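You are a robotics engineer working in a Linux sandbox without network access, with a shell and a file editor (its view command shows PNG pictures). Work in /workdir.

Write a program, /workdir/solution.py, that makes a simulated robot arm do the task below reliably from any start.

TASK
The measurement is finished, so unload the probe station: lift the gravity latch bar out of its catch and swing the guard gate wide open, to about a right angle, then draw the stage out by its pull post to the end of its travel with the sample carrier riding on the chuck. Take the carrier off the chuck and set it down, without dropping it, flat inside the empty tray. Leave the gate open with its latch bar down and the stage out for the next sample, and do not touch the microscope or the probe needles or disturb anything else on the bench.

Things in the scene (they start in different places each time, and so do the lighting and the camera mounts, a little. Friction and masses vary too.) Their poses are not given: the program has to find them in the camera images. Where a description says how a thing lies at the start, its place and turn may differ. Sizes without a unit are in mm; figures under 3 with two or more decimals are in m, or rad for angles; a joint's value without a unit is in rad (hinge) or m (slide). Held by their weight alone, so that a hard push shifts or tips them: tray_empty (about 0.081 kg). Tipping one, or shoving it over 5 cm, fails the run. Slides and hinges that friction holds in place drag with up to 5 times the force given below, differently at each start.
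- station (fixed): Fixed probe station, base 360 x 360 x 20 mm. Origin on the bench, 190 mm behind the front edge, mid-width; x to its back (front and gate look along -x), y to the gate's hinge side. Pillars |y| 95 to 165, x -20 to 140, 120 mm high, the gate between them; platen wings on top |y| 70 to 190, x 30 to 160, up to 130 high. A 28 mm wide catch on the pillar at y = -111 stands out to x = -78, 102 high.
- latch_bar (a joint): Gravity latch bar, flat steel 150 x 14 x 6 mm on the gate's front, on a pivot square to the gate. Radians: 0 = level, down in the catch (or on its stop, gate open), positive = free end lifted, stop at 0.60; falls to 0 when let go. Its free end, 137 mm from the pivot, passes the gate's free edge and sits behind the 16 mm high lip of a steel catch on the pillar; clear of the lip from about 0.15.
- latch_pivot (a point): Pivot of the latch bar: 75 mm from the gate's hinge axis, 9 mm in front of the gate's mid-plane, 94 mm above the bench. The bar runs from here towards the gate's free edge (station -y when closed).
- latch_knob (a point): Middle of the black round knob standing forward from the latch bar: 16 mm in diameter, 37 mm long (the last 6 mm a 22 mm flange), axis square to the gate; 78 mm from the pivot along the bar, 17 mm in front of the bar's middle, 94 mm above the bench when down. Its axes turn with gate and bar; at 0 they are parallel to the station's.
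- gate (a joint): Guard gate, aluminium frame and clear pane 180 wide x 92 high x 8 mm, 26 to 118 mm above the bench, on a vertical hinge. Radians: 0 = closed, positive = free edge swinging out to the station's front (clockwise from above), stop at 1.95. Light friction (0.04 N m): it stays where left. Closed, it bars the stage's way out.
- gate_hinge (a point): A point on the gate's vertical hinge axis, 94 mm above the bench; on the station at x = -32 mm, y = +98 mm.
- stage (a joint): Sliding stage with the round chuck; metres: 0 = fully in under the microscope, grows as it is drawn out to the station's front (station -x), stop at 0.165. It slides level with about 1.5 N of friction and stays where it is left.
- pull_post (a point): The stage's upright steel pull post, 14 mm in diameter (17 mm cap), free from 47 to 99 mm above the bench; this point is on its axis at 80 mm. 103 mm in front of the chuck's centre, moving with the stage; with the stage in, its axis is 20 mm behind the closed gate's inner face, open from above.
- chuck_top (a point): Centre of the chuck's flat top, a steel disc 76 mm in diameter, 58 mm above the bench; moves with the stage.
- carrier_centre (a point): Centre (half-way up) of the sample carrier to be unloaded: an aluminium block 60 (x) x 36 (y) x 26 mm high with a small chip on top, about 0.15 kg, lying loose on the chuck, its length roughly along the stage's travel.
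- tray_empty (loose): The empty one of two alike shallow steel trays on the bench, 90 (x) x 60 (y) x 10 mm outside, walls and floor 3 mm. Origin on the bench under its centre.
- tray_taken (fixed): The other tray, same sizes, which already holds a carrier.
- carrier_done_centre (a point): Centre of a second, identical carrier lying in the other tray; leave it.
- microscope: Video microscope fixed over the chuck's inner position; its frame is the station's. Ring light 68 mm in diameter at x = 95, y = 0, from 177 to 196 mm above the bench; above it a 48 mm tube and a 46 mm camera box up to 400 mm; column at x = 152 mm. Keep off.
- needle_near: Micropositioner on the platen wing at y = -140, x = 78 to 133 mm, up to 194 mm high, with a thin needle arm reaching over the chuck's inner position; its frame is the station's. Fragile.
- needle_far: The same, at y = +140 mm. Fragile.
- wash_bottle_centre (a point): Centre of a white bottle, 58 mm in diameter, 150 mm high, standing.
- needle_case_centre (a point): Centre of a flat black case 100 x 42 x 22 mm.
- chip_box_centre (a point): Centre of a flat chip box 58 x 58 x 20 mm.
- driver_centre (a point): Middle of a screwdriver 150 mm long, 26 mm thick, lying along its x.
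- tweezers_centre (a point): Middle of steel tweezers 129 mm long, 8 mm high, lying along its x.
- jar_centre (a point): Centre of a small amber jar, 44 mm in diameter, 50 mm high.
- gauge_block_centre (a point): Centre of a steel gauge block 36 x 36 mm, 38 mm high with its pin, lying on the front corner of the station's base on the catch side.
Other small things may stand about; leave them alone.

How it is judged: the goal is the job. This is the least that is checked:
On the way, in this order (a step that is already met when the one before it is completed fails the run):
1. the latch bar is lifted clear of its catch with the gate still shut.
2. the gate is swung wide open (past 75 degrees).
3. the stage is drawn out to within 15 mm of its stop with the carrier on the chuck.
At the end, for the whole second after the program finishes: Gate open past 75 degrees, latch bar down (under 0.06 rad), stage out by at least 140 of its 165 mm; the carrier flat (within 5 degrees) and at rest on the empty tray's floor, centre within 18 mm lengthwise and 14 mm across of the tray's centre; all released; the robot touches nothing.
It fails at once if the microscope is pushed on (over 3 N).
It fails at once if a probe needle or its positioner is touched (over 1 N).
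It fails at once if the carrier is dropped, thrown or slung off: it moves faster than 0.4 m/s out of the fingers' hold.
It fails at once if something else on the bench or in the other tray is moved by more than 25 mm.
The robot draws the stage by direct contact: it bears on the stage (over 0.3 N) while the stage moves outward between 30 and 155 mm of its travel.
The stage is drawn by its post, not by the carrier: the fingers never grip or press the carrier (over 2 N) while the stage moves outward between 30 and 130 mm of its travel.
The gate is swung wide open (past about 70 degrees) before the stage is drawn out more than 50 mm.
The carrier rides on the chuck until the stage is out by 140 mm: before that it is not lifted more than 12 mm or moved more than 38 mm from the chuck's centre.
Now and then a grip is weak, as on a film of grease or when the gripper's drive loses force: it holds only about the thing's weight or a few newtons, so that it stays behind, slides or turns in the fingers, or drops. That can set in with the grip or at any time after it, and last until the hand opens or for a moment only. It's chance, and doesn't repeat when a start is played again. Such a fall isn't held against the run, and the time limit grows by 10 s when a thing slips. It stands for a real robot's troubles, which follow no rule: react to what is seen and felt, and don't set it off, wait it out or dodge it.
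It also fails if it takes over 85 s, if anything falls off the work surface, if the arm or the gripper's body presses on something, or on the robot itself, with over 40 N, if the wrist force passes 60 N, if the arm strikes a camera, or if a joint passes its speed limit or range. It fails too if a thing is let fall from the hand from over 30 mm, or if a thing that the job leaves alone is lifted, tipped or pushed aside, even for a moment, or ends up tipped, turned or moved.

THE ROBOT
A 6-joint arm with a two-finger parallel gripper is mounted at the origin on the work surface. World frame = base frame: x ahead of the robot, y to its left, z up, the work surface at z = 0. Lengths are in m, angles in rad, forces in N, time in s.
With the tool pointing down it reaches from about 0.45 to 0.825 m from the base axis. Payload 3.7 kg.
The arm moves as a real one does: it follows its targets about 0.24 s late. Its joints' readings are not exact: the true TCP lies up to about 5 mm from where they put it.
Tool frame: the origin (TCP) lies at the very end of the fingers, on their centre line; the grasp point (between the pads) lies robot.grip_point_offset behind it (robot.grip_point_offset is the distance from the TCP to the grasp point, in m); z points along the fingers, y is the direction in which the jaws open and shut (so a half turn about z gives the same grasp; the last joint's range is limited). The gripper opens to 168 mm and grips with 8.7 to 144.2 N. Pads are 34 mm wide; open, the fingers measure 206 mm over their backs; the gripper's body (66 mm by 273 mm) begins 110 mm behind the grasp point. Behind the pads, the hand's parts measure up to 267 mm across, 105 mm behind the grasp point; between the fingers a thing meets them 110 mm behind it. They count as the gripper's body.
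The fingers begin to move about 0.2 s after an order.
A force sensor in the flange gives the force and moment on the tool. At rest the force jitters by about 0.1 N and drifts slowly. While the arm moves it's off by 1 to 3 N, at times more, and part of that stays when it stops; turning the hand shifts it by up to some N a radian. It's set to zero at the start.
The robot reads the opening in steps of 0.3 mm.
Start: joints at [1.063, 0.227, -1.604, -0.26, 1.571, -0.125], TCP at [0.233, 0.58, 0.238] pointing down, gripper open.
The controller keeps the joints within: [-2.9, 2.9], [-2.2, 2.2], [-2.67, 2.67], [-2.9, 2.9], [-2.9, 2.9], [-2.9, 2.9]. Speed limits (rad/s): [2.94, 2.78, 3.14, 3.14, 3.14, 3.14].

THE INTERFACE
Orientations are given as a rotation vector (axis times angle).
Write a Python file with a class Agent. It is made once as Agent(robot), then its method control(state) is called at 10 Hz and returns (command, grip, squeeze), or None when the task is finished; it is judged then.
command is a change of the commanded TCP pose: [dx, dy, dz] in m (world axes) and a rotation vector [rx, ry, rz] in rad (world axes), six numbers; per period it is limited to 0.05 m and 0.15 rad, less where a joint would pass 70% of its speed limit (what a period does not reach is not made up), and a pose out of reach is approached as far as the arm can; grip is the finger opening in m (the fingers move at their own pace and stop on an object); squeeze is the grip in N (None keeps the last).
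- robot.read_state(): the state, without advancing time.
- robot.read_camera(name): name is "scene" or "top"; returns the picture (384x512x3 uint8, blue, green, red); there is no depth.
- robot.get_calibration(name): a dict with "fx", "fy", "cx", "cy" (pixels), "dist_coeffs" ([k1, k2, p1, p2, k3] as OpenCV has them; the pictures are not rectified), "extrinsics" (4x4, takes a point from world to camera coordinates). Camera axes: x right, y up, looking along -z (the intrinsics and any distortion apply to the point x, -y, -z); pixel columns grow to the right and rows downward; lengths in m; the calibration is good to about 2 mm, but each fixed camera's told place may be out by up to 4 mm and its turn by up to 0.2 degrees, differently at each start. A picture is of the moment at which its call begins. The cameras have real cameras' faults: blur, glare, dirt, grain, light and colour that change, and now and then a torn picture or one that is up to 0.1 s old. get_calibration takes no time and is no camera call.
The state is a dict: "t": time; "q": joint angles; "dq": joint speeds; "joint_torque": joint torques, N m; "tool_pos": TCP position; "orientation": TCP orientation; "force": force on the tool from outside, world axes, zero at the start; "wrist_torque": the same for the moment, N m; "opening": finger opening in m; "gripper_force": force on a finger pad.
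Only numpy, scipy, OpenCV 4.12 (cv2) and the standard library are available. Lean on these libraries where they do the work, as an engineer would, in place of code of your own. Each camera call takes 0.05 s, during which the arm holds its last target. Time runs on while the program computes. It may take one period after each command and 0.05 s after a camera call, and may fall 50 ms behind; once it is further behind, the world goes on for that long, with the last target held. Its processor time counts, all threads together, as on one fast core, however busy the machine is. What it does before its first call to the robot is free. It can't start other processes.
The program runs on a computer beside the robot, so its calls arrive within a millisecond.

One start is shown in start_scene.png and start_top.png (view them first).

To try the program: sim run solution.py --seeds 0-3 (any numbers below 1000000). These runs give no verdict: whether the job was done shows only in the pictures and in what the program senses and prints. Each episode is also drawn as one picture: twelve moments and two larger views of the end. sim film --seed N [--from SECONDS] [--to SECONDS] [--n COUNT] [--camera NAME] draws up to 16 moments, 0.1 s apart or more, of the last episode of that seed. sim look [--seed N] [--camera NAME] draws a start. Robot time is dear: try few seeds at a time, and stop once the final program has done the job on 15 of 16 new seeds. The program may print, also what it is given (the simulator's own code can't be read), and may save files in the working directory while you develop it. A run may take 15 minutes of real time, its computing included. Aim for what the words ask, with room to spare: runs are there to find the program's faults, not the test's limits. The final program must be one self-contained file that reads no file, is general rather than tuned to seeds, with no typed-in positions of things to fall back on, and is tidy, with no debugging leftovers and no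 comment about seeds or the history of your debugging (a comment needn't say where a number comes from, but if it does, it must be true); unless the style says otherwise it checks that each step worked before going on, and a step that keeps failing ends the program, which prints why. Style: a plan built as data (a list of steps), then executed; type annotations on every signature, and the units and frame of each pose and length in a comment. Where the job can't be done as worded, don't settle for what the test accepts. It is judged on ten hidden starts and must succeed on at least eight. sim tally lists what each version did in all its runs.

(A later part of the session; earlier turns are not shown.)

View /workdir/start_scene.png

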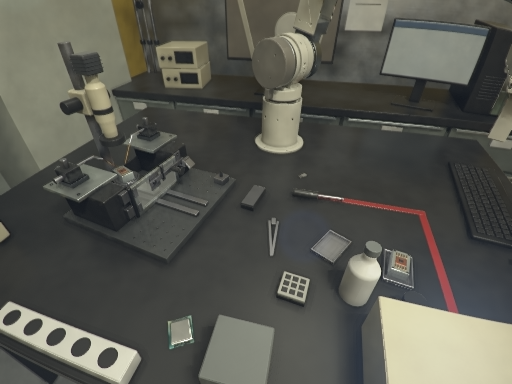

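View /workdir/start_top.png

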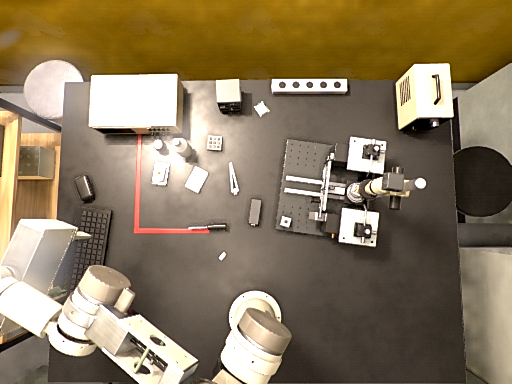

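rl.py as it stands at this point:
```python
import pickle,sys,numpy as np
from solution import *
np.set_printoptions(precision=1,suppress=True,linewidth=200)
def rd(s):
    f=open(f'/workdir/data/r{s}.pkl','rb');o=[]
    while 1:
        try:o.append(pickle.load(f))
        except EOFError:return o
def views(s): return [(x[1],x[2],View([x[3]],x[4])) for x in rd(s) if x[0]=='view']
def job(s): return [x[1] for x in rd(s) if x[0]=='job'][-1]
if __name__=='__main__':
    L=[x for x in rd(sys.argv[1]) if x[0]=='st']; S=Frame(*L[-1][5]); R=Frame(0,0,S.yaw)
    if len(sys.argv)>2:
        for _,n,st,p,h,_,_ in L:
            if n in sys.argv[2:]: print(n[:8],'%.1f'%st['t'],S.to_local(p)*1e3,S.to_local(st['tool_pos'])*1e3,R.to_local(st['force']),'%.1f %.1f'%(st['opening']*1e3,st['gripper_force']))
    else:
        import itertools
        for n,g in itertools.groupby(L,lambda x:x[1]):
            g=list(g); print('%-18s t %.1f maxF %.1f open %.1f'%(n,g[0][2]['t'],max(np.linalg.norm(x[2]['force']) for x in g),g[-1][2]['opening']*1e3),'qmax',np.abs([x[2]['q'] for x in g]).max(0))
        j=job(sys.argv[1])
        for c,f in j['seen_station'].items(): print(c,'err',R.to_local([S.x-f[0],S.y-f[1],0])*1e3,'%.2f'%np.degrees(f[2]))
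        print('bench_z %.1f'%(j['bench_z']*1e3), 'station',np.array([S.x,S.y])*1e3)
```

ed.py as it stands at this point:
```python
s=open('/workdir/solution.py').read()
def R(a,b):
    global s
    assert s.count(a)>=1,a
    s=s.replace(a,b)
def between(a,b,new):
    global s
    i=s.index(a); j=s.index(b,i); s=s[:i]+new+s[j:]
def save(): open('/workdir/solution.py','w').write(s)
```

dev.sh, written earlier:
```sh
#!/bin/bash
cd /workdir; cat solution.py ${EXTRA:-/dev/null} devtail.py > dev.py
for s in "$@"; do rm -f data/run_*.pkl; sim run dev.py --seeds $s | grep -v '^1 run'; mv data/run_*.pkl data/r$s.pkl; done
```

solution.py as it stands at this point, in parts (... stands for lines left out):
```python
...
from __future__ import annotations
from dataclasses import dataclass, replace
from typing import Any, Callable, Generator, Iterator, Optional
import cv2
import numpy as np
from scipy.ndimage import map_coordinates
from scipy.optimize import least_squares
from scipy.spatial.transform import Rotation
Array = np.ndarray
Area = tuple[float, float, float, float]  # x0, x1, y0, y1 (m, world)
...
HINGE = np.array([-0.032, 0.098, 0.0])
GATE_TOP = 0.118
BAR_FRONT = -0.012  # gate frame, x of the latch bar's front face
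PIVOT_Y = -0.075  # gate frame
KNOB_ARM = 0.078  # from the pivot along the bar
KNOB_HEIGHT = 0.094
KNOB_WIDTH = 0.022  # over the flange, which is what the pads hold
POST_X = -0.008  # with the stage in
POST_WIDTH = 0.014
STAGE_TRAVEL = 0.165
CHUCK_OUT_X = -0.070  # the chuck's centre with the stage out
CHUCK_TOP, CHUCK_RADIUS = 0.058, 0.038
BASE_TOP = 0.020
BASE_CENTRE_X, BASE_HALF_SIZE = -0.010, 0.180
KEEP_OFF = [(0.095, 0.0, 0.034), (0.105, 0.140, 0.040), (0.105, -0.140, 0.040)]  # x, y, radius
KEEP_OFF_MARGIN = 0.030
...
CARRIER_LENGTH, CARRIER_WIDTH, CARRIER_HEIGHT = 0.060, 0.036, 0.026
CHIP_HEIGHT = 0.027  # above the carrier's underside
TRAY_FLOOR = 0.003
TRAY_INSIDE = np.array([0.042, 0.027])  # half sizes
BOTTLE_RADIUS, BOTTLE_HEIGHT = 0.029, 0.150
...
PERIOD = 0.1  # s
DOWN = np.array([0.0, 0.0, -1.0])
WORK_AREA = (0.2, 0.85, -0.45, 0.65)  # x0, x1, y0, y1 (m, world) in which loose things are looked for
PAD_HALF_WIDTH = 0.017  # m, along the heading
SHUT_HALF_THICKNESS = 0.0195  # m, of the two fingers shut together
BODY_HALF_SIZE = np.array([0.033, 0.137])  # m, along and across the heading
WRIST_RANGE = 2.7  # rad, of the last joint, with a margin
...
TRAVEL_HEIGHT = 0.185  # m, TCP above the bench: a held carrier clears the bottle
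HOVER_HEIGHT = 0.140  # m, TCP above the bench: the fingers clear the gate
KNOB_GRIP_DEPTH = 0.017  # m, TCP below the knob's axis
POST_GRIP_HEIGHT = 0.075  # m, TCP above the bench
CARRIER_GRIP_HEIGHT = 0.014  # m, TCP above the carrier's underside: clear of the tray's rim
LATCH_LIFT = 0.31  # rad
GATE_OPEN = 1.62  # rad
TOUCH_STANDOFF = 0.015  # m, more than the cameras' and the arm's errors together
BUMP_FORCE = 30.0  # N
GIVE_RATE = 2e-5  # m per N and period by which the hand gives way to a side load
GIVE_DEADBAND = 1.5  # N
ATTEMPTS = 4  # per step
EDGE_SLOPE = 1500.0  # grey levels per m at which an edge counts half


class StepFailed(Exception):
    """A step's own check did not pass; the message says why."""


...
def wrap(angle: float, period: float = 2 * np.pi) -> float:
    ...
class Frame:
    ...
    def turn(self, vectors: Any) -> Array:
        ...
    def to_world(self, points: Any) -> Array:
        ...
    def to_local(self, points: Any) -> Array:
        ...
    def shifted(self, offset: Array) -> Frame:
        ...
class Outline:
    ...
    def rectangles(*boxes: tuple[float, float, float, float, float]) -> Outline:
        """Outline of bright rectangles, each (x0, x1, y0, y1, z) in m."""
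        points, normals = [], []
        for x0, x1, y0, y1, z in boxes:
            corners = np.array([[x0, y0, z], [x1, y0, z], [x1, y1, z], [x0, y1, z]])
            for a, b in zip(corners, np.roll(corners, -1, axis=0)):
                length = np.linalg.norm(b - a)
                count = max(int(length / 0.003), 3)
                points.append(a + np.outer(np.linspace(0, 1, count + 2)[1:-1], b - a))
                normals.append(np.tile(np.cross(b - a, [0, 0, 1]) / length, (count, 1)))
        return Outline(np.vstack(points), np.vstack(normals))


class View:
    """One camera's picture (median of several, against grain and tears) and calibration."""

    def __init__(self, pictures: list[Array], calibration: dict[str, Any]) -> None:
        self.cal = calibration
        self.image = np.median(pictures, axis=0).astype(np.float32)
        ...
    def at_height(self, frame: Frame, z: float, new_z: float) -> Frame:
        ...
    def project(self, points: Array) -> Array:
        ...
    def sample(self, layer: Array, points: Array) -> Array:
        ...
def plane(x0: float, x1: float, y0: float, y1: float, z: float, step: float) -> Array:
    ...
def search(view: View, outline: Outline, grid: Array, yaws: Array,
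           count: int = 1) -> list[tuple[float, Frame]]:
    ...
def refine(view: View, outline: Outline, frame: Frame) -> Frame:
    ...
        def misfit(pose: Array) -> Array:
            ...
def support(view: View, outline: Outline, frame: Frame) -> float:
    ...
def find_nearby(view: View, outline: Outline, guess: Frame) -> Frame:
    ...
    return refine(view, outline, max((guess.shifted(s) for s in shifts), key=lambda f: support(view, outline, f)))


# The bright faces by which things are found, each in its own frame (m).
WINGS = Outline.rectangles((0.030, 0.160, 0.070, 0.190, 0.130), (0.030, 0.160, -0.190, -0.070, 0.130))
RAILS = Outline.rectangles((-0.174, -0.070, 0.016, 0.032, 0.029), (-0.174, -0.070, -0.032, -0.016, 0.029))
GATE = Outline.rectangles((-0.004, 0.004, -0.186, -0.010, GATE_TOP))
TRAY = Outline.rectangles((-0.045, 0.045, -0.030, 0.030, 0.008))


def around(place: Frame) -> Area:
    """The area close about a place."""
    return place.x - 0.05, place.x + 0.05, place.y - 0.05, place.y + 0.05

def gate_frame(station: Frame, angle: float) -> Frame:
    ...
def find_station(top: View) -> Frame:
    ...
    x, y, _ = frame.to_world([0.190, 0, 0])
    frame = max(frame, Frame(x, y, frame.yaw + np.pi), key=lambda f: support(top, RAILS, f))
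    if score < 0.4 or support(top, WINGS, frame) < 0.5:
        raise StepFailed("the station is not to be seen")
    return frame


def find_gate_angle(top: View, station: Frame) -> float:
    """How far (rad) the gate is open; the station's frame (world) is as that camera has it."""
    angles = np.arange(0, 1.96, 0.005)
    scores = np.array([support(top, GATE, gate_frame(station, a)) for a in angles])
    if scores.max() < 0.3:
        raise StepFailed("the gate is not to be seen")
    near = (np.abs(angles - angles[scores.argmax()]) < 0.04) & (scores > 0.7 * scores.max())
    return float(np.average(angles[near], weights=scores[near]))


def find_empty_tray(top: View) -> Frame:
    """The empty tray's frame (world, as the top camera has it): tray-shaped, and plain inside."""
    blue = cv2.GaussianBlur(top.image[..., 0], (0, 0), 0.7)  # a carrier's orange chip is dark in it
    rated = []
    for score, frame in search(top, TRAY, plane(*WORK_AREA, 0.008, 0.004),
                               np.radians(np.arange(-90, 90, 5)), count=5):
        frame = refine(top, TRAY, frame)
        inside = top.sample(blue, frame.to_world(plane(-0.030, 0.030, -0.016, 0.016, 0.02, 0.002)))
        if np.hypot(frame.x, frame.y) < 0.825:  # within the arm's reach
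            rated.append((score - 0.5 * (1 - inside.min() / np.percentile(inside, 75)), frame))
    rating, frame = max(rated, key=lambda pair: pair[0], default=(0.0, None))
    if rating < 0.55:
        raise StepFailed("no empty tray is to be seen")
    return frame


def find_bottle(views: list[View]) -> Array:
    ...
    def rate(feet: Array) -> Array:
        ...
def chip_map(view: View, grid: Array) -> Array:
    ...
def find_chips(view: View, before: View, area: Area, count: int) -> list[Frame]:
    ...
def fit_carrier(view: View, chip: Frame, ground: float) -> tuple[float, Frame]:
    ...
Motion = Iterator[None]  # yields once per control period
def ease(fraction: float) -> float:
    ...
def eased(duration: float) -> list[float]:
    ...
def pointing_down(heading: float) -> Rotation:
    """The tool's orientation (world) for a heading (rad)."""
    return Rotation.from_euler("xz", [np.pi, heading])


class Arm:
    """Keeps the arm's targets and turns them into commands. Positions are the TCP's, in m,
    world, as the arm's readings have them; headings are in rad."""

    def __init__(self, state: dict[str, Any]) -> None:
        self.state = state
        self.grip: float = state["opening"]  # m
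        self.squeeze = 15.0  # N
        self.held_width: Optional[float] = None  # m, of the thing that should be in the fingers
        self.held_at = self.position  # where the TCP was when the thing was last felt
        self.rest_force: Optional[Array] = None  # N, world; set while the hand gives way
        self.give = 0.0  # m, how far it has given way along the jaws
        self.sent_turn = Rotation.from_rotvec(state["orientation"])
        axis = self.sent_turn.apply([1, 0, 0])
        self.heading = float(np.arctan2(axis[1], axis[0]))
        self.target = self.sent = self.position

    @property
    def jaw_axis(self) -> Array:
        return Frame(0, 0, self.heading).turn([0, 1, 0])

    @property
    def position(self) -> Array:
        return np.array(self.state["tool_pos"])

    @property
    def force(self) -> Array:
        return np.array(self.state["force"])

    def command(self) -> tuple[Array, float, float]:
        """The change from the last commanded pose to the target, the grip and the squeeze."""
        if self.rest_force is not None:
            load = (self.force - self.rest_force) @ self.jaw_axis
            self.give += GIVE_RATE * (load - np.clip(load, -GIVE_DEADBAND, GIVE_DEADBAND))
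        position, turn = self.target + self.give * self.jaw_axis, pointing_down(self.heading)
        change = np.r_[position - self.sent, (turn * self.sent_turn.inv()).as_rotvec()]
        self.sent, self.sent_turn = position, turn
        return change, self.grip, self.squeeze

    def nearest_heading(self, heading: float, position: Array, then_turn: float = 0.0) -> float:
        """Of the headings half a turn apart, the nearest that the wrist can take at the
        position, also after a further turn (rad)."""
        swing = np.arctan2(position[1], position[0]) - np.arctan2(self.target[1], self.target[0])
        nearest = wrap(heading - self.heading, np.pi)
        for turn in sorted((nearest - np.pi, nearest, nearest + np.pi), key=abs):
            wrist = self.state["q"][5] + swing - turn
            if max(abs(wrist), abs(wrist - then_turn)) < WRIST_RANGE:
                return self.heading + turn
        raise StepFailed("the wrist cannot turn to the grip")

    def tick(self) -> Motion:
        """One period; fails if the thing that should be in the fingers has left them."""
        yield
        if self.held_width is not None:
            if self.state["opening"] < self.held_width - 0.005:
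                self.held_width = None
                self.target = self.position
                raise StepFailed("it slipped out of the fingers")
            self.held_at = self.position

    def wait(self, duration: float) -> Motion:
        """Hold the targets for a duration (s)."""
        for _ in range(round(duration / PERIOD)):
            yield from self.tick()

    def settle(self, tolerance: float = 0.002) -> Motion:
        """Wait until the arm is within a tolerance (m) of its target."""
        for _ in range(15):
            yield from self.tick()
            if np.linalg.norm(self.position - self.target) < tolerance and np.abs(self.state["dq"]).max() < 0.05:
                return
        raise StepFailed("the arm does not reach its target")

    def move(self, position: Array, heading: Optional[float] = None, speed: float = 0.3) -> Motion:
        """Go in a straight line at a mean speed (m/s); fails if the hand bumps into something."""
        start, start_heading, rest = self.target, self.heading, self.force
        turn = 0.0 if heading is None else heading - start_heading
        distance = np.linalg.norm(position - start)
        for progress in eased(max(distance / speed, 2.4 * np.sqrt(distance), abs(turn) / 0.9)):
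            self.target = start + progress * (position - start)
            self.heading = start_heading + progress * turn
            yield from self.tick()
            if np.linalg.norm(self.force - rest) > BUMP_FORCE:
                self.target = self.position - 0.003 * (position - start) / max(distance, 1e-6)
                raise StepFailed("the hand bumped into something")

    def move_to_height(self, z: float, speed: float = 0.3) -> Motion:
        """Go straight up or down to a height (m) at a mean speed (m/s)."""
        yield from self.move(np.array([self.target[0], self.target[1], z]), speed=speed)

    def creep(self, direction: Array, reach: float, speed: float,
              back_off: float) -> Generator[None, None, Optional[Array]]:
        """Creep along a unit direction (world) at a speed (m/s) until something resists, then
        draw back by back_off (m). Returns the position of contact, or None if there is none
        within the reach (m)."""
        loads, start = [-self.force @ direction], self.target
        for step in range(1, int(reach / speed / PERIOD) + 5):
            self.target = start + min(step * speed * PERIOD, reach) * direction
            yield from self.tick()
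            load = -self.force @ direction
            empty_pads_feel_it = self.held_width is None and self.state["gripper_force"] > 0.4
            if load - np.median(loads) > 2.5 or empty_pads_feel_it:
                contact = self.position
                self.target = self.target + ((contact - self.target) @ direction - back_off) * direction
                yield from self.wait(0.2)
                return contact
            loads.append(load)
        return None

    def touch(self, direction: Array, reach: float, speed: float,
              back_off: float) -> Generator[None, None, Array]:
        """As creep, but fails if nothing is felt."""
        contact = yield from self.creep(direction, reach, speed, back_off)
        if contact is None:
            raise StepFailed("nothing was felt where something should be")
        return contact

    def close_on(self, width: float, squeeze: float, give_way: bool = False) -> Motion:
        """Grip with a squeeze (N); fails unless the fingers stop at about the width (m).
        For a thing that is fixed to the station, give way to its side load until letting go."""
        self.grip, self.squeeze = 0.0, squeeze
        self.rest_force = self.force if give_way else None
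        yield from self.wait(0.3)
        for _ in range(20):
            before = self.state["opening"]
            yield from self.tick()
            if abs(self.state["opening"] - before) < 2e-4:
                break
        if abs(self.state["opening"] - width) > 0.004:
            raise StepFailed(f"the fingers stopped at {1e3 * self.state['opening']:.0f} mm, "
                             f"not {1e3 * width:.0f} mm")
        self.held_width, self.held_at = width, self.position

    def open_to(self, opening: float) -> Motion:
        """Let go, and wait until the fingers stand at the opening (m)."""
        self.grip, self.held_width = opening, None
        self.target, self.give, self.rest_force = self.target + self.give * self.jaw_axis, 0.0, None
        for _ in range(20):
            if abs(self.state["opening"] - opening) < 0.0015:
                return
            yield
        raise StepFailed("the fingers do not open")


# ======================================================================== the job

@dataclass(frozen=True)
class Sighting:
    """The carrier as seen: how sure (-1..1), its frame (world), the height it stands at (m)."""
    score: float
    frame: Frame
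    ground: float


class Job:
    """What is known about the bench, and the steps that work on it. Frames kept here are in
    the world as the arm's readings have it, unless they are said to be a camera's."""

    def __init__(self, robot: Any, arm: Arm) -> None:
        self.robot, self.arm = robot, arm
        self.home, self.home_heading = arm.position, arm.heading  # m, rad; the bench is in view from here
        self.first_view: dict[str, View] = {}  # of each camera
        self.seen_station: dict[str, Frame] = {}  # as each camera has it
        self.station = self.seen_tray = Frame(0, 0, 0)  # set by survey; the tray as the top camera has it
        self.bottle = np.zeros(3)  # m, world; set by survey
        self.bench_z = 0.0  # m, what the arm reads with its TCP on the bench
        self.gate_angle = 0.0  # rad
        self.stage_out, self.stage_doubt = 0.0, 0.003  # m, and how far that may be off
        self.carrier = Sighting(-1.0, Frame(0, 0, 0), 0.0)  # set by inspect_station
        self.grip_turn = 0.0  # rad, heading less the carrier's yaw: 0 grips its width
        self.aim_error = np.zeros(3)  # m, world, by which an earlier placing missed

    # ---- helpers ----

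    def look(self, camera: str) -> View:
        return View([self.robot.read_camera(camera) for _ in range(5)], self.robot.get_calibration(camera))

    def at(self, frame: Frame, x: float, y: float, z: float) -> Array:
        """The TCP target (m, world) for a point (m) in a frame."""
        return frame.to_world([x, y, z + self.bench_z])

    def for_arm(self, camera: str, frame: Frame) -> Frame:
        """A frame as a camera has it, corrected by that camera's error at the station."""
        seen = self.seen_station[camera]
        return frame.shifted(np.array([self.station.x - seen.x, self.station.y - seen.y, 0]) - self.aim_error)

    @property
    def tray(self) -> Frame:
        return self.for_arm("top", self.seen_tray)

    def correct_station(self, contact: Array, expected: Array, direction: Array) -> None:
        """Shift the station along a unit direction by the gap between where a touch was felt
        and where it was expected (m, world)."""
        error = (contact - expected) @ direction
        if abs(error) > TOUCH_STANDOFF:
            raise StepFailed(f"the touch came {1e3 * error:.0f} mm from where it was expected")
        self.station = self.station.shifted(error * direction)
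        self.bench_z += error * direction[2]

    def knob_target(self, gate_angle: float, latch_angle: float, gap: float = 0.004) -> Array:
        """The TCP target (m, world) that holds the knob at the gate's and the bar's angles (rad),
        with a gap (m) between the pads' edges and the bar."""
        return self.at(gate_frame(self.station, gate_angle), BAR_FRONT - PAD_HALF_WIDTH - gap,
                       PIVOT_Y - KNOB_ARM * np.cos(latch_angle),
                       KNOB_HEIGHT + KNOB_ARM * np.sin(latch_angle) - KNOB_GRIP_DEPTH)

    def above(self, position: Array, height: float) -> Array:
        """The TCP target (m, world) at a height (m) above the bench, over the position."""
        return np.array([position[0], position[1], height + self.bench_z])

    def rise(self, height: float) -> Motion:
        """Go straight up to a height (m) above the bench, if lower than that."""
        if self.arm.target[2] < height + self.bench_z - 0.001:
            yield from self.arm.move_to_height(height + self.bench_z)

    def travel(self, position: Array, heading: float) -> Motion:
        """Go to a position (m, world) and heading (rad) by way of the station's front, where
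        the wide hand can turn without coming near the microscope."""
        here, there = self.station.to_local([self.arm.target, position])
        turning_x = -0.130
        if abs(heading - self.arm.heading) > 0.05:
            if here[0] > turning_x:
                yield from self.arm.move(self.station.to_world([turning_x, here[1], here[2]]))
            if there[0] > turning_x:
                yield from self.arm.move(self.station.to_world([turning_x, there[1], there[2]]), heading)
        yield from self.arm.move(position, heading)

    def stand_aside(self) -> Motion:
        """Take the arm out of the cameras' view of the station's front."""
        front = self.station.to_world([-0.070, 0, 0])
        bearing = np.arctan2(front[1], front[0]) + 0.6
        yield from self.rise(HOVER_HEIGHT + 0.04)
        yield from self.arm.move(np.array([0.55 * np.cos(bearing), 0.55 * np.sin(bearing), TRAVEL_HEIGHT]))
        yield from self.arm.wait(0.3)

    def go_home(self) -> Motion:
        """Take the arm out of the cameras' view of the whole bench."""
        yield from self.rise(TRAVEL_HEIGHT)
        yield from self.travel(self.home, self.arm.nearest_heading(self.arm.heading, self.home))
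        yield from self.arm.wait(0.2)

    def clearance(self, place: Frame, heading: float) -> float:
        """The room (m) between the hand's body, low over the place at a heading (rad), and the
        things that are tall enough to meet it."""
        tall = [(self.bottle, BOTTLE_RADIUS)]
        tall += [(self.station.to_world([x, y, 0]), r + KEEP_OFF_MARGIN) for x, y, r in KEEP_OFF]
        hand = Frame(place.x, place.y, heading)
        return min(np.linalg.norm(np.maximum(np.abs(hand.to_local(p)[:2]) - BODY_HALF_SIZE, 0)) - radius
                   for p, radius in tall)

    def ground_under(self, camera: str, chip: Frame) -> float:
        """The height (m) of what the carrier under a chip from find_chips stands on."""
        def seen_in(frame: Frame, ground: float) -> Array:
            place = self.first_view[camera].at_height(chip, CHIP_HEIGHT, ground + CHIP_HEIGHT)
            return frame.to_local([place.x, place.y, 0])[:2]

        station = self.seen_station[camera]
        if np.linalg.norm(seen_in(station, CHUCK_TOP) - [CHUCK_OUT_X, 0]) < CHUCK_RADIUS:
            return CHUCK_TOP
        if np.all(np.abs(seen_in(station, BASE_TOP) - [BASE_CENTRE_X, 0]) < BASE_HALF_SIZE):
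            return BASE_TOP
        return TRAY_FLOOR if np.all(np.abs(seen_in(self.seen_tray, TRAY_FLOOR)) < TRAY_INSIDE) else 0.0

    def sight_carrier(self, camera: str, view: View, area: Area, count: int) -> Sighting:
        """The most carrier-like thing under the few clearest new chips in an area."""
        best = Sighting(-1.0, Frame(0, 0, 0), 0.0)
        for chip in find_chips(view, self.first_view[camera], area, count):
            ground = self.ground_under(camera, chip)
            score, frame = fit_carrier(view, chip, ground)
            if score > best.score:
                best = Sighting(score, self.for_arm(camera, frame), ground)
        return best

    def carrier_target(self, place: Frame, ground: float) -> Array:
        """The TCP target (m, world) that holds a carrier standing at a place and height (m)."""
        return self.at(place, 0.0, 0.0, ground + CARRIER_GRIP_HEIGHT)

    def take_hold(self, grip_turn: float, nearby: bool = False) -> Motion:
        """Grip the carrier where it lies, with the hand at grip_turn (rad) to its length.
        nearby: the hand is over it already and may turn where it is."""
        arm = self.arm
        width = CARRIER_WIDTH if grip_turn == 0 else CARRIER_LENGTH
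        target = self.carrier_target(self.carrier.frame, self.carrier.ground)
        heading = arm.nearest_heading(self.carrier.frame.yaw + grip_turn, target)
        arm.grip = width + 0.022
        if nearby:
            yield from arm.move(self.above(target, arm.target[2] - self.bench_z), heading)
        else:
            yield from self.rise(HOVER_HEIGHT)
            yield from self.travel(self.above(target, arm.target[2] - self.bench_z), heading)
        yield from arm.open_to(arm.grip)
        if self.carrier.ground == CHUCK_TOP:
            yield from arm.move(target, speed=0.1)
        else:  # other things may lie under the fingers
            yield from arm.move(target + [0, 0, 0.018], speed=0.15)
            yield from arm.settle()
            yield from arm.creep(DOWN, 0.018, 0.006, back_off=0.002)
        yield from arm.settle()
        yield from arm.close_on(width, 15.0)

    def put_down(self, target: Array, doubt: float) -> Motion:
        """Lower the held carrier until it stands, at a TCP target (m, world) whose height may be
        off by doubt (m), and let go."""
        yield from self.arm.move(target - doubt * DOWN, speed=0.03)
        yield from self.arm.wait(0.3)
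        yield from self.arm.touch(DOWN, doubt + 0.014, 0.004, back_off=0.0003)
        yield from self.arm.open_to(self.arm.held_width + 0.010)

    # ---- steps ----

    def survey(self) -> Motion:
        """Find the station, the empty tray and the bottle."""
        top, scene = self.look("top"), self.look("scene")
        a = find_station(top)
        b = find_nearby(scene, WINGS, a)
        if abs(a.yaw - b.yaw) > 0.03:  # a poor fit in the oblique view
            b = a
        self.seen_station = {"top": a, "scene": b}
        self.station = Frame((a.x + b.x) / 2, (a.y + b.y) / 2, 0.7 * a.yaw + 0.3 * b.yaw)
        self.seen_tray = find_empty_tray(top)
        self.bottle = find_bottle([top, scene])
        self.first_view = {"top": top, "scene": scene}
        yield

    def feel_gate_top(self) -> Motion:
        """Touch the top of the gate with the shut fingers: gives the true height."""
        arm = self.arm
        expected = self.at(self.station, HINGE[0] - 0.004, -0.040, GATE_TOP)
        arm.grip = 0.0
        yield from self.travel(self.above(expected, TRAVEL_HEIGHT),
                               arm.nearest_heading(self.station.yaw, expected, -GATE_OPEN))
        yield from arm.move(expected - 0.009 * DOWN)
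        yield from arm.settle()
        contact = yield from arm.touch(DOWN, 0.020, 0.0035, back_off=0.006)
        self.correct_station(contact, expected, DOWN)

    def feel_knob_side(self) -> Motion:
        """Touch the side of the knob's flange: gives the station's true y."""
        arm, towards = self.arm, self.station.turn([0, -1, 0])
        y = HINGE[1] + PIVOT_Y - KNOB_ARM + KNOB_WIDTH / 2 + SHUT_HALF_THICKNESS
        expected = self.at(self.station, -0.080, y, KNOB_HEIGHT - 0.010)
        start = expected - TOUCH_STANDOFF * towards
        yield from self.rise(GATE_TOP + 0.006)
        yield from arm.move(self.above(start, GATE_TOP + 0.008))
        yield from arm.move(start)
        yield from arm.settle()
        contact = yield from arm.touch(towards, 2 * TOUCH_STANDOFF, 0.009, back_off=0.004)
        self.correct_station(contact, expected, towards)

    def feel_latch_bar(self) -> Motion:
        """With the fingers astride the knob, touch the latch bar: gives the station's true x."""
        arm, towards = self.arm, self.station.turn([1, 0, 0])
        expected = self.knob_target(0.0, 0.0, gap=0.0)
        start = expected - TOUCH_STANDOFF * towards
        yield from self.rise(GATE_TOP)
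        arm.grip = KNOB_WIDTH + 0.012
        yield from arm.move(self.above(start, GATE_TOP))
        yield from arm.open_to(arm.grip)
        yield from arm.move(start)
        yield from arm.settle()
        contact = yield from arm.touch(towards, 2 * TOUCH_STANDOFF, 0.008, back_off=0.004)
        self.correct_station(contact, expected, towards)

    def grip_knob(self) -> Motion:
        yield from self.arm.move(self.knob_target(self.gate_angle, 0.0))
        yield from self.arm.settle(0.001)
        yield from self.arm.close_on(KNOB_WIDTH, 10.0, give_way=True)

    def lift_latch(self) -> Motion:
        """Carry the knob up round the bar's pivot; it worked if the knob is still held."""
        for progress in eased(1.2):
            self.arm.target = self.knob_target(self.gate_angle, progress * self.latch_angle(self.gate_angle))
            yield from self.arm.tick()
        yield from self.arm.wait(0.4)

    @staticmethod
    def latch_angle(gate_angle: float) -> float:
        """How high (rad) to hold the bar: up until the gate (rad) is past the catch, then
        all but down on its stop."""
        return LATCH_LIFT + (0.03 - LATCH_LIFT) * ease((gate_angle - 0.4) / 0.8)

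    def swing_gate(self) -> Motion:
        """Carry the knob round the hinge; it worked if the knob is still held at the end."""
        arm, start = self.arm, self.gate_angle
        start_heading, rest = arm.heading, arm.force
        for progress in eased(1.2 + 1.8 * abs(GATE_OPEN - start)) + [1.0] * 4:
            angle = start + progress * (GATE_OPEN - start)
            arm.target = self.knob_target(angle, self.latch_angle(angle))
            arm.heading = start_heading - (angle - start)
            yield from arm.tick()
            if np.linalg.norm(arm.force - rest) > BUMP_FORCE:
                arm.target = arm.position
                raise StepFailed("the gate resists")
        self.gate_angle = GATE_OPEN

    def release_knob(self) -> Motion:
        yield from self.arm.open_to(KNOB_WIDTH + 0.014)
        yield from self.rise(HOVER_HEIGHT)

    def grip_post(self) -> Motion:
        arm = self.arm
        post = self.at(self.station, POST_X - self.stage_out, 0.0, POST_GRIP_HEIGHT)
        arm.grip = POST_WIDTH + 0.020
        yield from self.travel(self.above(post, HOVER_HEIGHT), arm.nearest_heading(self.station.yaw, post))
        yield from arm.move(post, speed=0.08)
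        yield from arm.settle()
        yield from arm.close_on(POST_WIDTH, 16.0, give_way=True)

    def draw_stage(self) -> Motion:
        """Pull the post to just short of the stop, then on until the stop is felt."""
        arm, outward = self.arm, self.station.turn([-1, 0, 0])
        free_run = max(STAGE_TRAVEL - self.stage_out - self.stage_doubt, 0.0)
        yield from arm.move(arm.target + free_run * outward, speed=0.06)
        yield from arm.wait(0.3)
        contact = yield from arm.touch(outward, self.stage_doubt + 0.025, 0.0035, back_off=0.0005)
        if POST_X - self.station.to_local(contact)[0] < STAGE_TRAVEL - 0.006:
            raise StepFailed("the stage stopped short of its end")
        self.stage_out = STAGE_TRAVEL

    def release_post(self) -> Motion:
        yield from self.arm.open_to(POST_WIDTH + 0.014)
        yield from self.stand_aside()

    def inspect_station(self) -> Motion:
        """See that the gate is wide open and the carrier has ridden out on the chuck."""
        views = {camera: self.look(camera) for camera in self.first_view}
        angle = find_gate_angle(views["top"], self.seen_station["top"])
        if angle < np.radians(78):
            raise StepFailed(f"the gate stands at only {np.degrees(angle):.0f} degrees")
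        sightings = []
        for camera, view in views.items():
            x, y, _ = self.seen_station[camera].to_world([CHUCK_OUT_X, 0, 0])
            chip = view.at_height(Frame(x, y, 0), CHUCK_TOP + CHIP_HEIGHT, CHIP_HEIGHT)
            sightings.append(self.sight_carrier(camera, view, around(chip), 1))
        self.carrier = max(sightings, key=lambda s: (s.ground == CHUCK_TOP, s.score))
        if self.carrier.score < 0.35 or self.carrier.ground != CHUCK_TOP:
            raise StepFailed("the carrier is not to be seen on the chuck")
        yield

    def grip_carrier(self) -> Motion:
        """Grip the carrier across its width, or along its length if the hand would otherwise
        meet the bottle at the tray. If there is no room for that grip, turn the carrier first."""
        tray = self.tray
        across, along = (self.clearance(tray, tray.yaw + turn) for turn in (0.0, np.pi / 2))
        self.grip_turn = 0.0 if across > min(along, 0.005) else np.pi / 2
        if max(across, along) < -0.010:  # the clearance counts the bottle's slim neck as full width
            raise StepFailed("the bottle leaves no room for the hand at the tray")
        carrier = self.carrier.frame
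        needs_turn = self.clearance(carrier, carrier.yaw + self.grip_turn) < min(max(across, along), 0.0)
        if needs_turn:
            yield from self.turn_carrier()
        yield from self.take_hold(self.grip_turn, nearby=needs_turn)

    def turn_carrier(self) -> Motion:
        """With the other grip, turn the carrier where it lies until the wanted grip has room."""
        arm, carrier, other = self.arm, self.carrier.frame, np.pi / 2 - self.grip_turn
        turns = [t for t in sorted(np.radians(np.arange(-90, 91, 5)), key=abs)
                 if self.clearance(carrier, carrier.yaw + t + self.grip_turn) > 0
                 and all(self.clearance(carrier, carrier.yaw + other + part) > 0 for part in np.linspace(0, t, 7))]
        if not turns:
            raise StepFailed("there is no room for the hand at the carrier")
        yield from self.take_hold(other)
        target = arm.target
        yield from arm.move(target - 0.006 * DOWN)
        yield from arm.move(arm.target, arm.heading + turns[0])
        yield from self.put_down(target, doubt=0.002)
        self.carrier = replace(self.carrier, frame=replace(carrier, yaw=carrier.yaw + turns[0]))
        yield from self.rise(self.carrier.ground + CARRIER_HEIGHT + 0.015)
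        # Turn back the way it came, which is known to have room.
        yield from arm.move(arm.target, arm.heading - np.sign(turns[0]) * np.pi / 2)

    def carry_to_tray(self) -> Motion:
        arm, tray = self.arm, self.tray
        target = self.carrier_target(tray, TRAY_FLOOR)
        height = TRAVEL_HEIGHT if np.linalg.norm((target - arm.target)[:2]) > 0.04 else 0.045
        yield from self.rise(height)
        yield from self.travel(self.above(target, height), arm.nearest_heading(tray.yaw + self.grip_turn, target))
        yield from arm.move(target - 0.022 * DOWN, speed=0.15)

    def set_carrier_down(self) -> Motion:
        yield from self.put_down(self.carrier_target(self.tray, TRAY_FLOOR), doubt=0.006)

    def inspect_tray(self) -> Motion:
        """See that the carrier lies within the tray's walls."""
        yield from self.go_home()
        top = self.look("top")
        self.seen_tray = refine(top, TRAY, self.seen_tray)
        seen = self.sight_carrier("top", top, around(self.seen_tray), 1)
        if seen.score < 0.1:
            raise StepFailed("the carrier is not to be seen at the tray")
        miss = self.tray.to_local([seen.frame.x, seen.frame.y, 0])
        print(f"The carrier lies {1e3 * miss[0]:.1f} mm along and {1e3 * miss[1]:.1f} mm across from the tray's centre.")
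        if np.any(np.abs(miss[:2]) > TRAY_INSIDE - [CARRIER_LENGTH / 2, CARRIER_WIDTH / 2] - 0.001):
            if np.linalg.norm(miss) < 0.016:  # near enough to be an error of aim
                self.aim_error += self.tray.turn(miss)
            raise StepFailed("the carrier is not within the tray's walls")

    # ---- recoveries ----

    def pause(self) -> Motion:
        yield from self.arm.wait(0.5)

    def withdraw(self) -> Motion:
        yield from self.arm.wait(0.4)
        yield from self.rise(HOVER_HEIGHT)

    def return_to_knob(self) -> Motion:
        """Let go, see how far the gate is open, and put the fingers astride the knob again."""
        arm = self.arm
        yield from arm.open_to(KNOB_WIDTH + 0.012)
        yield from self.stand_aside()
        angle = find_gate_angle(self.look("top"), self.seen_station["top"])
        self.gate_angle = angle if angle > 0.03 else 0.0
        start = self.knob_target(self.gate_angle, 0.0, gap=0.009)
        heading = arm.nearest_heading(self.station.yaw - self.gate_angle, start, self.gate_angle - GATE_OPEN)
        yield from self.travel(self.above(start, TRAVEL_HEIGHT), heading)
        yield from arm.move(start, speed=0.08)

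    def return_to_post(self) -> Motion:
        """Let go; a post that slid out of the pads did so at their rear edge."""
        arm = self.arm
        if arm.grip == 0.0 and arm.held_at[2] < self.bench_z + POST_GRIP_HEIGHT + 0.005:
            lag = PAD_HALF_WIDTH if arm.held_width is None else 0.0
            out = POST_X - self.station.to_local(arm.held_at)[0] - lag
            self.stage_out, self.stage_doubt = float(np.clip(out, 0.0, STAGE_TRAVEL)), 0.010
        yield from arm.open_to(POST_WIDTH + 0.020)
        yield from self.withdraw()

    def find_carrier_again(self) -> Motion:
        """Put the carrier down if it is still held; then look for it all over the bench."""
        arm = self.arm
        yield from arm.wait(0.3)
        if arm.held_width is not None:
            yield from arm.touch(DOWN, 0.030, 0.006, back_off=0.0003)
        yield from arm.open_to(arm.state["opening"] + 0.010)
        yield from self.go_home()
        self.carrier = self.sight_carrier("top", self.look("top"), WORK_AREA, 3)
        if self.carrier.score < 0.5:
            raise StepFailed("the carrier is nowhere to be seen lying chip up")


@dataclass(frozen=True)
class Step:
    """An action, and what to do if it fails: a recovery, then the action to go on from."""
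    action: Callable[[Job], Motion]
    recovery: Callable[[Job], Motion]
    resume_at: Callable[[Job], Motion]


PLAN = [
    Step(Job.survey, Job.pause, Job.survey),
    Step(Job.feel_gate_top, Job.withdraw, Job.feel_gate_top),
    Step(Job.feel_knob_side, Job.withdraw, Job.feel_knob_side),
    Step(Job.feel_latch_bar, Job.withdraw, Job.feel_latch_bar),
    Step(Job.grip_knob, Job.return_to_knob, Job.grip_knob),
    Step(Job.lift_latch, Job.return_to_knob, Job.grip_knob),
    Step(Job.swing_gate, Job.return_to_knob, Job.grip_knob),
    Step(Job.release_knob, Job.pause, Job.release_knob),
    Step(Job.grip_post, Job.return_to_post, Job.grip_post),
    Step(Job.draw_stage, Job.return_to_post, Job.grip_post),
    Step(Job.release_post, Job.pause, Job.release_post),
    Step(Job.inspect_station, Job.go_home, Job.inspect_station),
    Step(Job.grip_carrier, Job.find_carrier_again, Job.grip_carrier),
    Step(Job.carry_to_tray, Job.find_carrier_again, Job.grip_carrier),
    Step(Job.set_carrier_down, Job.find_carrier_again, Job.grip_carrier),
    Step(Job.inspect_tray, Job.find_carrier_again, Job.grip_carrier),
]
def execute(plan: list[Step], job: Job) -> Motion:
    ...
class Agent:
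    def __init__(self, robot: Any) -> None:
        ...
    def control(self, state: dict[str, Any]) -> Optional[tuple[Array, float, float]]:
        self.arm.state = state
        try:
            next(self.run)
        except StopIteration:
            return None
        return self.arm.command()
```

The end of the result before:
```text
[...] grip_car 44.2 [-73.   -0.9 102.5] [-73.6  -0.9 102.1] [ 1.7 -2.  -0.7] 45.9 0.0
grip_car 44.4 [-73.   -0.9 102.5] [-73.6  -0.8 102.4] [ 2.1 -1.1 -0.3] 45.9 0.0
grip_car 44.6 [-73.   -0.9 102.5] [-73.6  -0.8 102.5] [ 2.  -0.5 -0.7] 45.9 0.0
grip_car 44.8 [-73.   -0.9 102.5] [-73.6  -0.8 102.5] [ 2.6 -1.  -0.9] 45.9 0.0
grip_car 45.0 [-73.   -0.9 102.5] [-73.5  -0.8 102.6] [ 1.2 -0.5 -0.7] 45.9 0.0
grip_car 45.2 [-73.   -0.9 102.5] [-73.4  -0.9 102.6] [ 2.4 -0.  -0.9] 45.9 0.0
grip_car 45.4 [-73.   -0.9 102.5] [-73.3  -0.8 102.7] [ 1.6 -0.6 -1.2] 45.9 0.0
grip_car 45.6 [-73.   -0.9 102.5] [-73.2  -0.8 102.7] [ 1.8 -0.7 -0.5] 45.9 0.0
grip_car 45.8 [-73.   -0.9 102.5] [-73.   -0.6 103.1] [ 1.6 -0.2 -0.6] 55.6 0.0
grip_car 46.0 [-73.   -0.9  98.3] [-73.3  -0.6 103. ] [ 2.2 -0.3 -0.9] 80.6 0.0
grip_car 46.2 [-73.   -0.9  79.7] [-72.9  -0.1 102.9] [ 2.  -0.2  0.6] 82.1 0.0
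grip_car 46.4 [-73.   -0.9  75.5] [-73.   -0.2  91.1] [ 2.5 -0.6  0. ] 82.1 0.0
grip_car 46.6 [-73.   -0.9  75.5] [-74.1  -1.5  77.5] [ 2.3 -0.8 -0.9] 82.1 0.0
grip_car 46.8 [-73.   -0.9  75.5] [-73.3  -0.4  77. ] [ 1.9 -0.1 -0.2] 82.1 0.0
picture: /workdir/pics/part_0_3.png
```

```bash
cd /workdir; cat > x1.py <<'E'

def feel_more(j):
    print('gate',j.bench_z)
    for x,y,z in((-.13,-.085,.020),(-.005,-.14,.120)):
        p=j.at(j.station,x,y,z)
        yield from j.rise(.14); yield from j.arm.move(j.above(p,.14)); yield from j.arm.move(p+[0,0,.006]); yield from j.arm.settle()
        c=yield from j.arm.touch(DOWN,.02,.0035,.006); print(z,c[2]-z)
PLAN[2:]=[Step(feel_more,Job.pause,feel_more)]
E
EXTRA=x1.py ./dev.sh 6; ./dev.sh 2 4 7
```

```text
seed 6: ran (19.67 s, 0.57 s of it while the program computed)
  peaks (forces smoothed over 0.04 s; joint_speed as a share of its limit): {'wrist_N': 30.86, 'joint_speed': 0.39}
  printed:
    gate 0.0035130467817816313
    0.02 0.0028614562393257555
    0.12 0.0033689370893808385
    Done: gate open, stage out, carrier in the tray.
seed 6 drawn, picture: /workdir/pics/film_20_6.png
seed 2: ran (54.96 s, 0.61 s of it while the program computed)
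  peaks (forces smoothed over 0.04 s; joint_speed as a share of its limit): {'wrist_N': 19.02, 'joint_speed': 0.38}
  printed:
    carrier 0.83 [-71.1   2.5  58. ] -13.1 clear [55, 103]
    The carrier lies -0.1 mm along and -4.0 mm across from the tray's centre.
    Done: gate open, stage out, carrier in the tray.
seed 2 drawn, picture: /workdir/pics/film_21_2.png
seed 4: ran (53.44 s, 0.59 s of it while the program computed)
  peaks (forces smoothed over 0.04 s; joint_speed as a share of its limit): {'wrist_N': 16.57, 'joint_speed': 0.4}
  printed:
    carrier 0.89 [-68.9  -0.1  58. ] -14.4 clear [26, 59]
    The carrier lies 0.0 mm along and -4.6 mm across from the tray's centre.
    Done: gate open, stage out, carrier in the tray.
seed 4 drawn, picture: /workdir/pics/film_22_4.png
seed 7: ran (52.58 s, 0.62 s of it while the program computed)
  peaks (forces smoothed over 0.04 s; joint_speed as a share of its limit): {'wrist_N': 17.16, 'joint_speed': 0.4}
  printed:
    carrier 0.92 [-73.8   4.3  58. ] 10.7 clear [236, 136]
    The carrier lies -0.4 mm along and -5.8 mm across from the tray's centre.
    Done: gate open, stage out, carrier in the tray.
seed 7 drawn, picture: /workdir/pics/film_23_7.png
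```

```bash
cd /workdir; cat > t9.py <<'E'
from rl import *
for s in sys.argv[1:]:
    j=job(s); S=Frame(*j['station']); vs=views(s); o='%6s'%s
    for c in('top','scene'):
        f=j['seen_station'][c]; o+=' %s %s'%(c,np.array([S.x-f[0],S.y-f[1]])*1e3)
    L=[x for x in rd(s) if x[0]=='st']
    k=[x for x in L if x[1]=='feel_latch_bar']; h0=k[-1][4]
    p=[x for x in L if x[1]=='set_carrier_down']
    if p:
        tcp=p[-1][2]['tool_pos']; o+=' tcp %s h %4.0f'%(tcp[:2]*1e3,np.degrees(p[-1][4]))
        T0=Frame(*j['seen_tray'])
        for (c,t,V),(c0,t0,V0) in zip(vs[-2:],vs[:2]):
            ch=find_chips(V,V0,around(T0),1)
            if ch:
                f=fit_carrier(V,ch[0],.003)[1]; o+=' | tcp-%s %s yaw %.1f'%(c,(tcp[:2]-[f.x,f.y])*1e3,np.degrees(wrap(f.yaw-T0.yaw,np.pi)))
    print(o,'S',np.array([S.x,S.y])*1e3)
E
python3 t9.py 0 105 1 3 2 4 7; python3 rl.py 7 feel_latch_bar | tail -8;  python3 rl.py 4 feel_latch_bar | tail -8
```

```text
     0 top [-1.1 -2. ] scene [ 6.4 -0.2] S [ 462.  -202.6]
   105 top [-2.1 -9.9] scene [6.9 4. ] S [ 416.9 -310.3]
     1 top [ 5.6 -8.4] scene [-8.  -8.5] tcp [470.4 209.6] h   -3 | tcp-top [ 7.6 -4.8] yaw -3.8 | tcp-scene [2.  3.3] yaw -1.3 S [ 560.9 -181.2]
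     3 top [1.5 1.2] scene [-0.6 -4.4] tcp [566.  248.6] h  -58 | tcp-top [3.4 4.3] yaw -2.0 | tcp-scene [2.3 1.9] yaw -0.2 S [ 536. -286.]
     2 top [-3.5 -1.7] scene [ -3.6 -11.4] tcp [567.6 356.1] h    9 | tcp-top [-3.5  2.8] yaw 14.9 | tcp-scene [-0.7  1.5] yaw 0.2 S [ 512.  -277.6]
     4 top [ 6.2 -1.8] scene [ 2.2 -3.6] tcp [598.4 122.8] h   -9 | tcp-top [7.4 3.1] yaw -0.8 S [ 454.6 -315.8]
     7 top [ 3.  -0.2] scene [ 1.7 -4.6] tcp [386.  281.9] h    2 | tcp-top [3.  5.4] yaw 0.4 | tcp-scene [1.1 1.8] yaw -0.9 S [ 518.7 -321.3]
feel_lat 15.2 [-62.2 -55.   80.5] [-65.2 -54.8  81. ] [-0.8 -0.2 -0.3] 34.0 0.0
feel_lat 15.3 [-61.4 -55.   80.5] [-64.4 -54.8  81. ] [-0.2 -0.3 -0.2] 34.0 0.0
feel_lat 15.4 [-60.6 -55.   80.5] [-63.6 -54.8  81. ] [-0.2 -0.2  0.2] 34.0 0.0
feel_lat 15.5 [-59.8 -55.   80.5] [-62.8 -54.8  81. ] [-0.7 -0.6 -0.2] 34.0 0.0
feel_lat 15.6 [-59.  -55.   80.5] [-62.  -54.8  81. ] [-0.6 -0.8  0.6] 34.0 0.0
feel_lat 15.7 [-58.2 -55.   80.5] [-61.2 -54.8  81. ] [-0.2 -0.7  0.1] 34.0 0.2
feel_lat 15.8 [-65.  -55.   80.5] [-61.  -54.8  80.9] [-6.1 -4.1  4.9] 34.0 2.9
feel_lat 15.9 [-65.  -55.   80.5] [-60.9 -54.7  80.7] [-9.9 -7.   8.9] 34.0 4.7
feel_lat 14.7 [-62.7 -55.   80.4] [-65.7 -54.9  80.9] [-0.1  0.7 -0.1] 34.0 0.0
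feel_lat 14.8 [-61.9 -55.   80.4] [-64.9 -54.9  80.9] [-0.4  1.   0.4] 34.0 0.0
feel_lat 14.9 [-61.1 -55.   80.4] [-64.1 -54.9  80.9] [ 0.2  1.  -0.2] 34.0 0.0
feel_lat 15.0 [-60.3 -55.   80.4] [-63.3 -54.9  80.9] [0.4 1.2 0. ] 34.0 0.0
feel_lat 15.1 [-59.5 -55.   80.4] [-62.6 -54.8  80.9] [ 0.1  1.4 -0.3] 34.0 0.0
feel_lat 15.2 [-58.7 -55.   80.4] [-61.8 -54.8  80.9] [ 0.1  1.1 -0.4] 34.0 0.0
feel_lat 15.3 [-65.  -55.   80.4] [-61.  -54.8  80.9] [-0.7  1.1  0.4] 34.0 0.6
feel_lat 15.4 [-65.  -55.   80.4] [-60.8 -54.8  80.8] [-5.3 -2.   5.1] 34.0 2.6
```

```bash
cd /workdir; python3 - <<'E'
from ed import *
R("EDGE_SLOPE = 1500.0","""REACH_BIAS = 0.005  # m by which the arm reads farther out than the top camera; from trial placings
EDGE_SLOPE = 1500.0""")
between("    def for_arm(","    @property\n    def tray",'''    def for_arm(self, camera: str, frame: Frame) -> Frame:
        """A frame as a camera has it, corrected by that camera's error at the knob, where the
        station was touched, and by the arm's outward bias from there to the frame."""
        seen = self.seen_station[camera]
        error = np.array([self.station.x - seen.x, self.station.y - seen.y])
        here, knob = np.array([frame.x, frame.y]), self.knob_target(0.0, 0.0)[:2]
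        bias = REACH_BIAS * (here / np.linalg.norm(here) - knob / np.linalg.norm(knob))
        return frame.shifted(error + bias - self.aim_error[:2])

''')
R("                self.target = self.position\n                raise StepFailed(\"it slipped","                raise StepFailed(\"it slipped")
R('''        change = np.r_[position - self.sent, (turn * self.sent_turn.inv()).as_rotvec()]
        self.sent, self.sent_turn = position, turn
''','''        shift = position - self.sent
        shift *= MAX_SHIFT / max(np.linalg.norm(shift), MAX_SHIFT)
        change = np.r_[shift, (turn * self.sent_turn.inv()).as_rotvec()]
        self.sent, self.sent_turn = self.sent + shift, turn
''')
R("DOWN = np","MAX_SHIFT = 0.048  # m per period, within what the controller takes\nDOWN = np")
between("        loads, start = [","        return None\n\n    def touch",'''        loads, end = [-self.force @ direction], self.target @ direction + reach
        for _ in range(int(reach / speed / PERIOD) + 10):
            self.target = self.target + min(speed * PERIOD, end - self.target @ direction) * direction
            yield from self.tick()
            limit = np.median(loads) + TOUCH_FORCE
            loads.append(-self.force @ direction)
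            empty_pads_feel_it = self.held_width is None and self.state["gripper_force"] > 0.4
            if loads[-1] > limit or empty_pads_feel_it:
                contact = self.position
                self.target = self.target + ((contact - self.target) @ direction - back_off) * direction
                yield from self.tick()
                # The arm lags its target, so a real contact lasts this period; a spike does not.
                if -self.force @ direction > limit or empty_pads_feel_it:
                    yield from self.tick()
                    return contact
''')
R("BUMP_FORCE = 30","TOUCH_FORCE = 2.5  # N\nBUMP_FORCE = 30")
R("HINGE[0] - 0.004, -0.040","HINGE[0], -0.040")
R("self.station, -0.080, y","self.station, -0.075, y")
R('''        return Outline(np.vstack(points), np.vstack(normals))
''','''        return Outline(np.vstack(points), np.vstack(normals))

    @staticmethod
    def disc(radius: float, z: float) -> Outline:
        """Outline of a bright disc about the origin (m)."""
        angles = np.linspace(0, 2 * np.pi, 60, endpoint=False)
        normals = np.c_[np.cos(angles), np.sin(angles), np.zeros_like(angles)]
        return Outline(radius * normals + [0, 0, z], normals)
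''')
R("TRAY = Outline","CHUCK = Outline.disc(CHUCK_RADIUS, CHUCK_TOP)\nTRAY = Outline")
between("def find_gate_angle","def find_empty_tray",'''def find_along(view: View, outline: Outline, frame_at: Callable[[float], Frame], values: Array,
               name: str) -> float:
    """The value of a joint (rad or m) at which its part's outline is seen; frame_at gives the
    part's frame (world) for a value."""
    scores = np.array([support(view, outline, frame_at(value)) for value in values])
    if scores.max() < 0.3:
        raise StepFailed(f"the {name} is not to be seen")
    near = (np.abs(np.arange(len(values)) - scores.argmax()) < 8) & (scores > 0.7 * scores.max())
    return float(np.average(values[near], weights=scores[near]))


def find_gate_angle(top: View, station: Frame) -> float:
    """How far (rad) the gate is open; the station's frame (world) is as that camera has it."""
    return find_along(top, GATE, lambda angle: gate_frame(station, angle), np.arange(0, 1.96, 0.005), "gate")


def find_stage_travel(top: View, station: Frame) -> float:
    """How far (m) the stage is out, once its chuck is clear of the microscope; the station's
    frame (world) is as that camera has it."""
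    return find_along(top, CHUCK, lambda out: station.shifted(station.turn([CHUCK_OUT_X + STAGE_TRAVEL - out, 0, 0])),
                      np.arange(0.060, STAGE_TRAVEL + 0.010, 0.001), "chuck")


''')
between("    def inspect_station","        sightings = []",'''    def inspect_gate(self) -> Motion:
        angle = find_gate_angle(self.look("top"), self.seen_station["top"])
        if angle < np.radians(80):
            raise StepFailed(f"the gate stands at only {np.degrees(angle):.0f} degrees")
        yield

    def inspect_stage(self) -> Motion:
        out = find_stage_travel(self.look("top"), self.seen_station["top"])
        if out < STAGE_TRAVEL - 0.008:
            self.stage_out, self.stage_doubt = out, 0.006
            raise StepFailed(f"the stage is out by only {1e3 * out:.0f} mm")
        yield

    def find_carrier(self) -> Motion:
        """Find the carrier on the chuck, with whichever camera shows it best."""
''')
R('''        for camera, view in views.items():
''','''        for camera in self.first_view:
            view = self.look(camera)
''')
R("    Step(Job.inspect_station, Job.go_home, Job.inspect_station),\n","""    Step(Job.inspect_gate, Job.return_to_knob, Job.grip_knob),
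    Step(Job.inspect_stage, Job.pause, Job.grip_post),
    Step(Job.find_carrier, Job.go_home, Job.find_carrier),
""")
R("set by inspect_station","set by find_carrier")
save()
E
cat > t10.py <<'E'
from rl import *
P=[]
for s in sys.argv[1:]:
    j=job(s); S=Frame(*j['seen_station']['top'])
    T=[v for c,t,v in views(s) if c=='top' and t>25]
    print(s,['%.1f %.2f gate %.1f'%(find_stage_travel(v,S)*1e3,support(v,CHUCK,S.shifted(S.turn([-.07,0,0]))),np.degrees(find_gate_angle(v,S))) for v in T[-3:] if support(v,CHUCK,S.shifted(S.turn([-.07,0,0])))>0.1])
    P+=[(np.hypot(*x[2]['tool_pos'][:2]),x[2]['tool_pos'][2],*x[2]['q'][1:4]) for x in rd(s) if x[0]=='st']
P=np.array(P)
def m(p,r,z): return ((np.sqrt(r*r-p[0]**2)-p[1])**2+(z-p[2])**2-p[3])/p[4]
f=least_squares(lambda p:m(p,P[:,0],P[:,1])-np.cos(P[:,3]),[.08,.2,0,.3,.3]); print(f.x*1e3,np.abs(f.fun).max())
for z in(.02,.08,.19): print(z,[(r,round(float(np.arccos(max(-1,m(f.x,r,z)))),2)) for r in(.34,.36,.38,.4,.42,.44)])
print(P[:,0].min())
E
python3 t10.py 0 105 1 2 3 4 7
```

```text
0 ['163.9 0.93 gate 93.4']
105 ['164.5 0.91 gate 93.0']
1 ['164.4 0.93 gate 93.0', '164.0 0.94 gate 93.0', '163.9 0.94 gate 92.8']
2 ['165.0 0.89 gate 92.7', '164.0 0.92 gate 92.5', '164.0 0.92 gate 92.5']
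3 ['164.6 0.88 gate 92.8', '164.0 0.93 gate 92.9', '164.0 0.93 gate 92.9']
4 ['165.1 0.80 gate 92.4', '163.6 0.90 gate 92.4', '164.0 0.90 gate 92.4']
7 ['164.9 0.89 gate 92.9', '163.9 0.94 gate 92.9', '163.9 0.94 gate 93.0']
[  0.  229.7  -4.7 223.2 220.3] 0.009024899375463524
0.02 [(0.34, 2.84), (0.36, 2.78), (0.38, 2.71), (0.4, 2.64), (0.42, 2.58), (0.44, 2.51)]
0.08 [(0.34, 2.75), (0.36, 2.7), (0.38, 2.64), (0.4, 2.59), (0.42, 2.53), (0.44, 2.47)]
0.19 [(0.34, 2.48), (0.36, 2.44), (0.38, 2.4), (0.4, 2.36), (0.42, 2.31), (0.44, 2.27)]
0.3319291657403736
```

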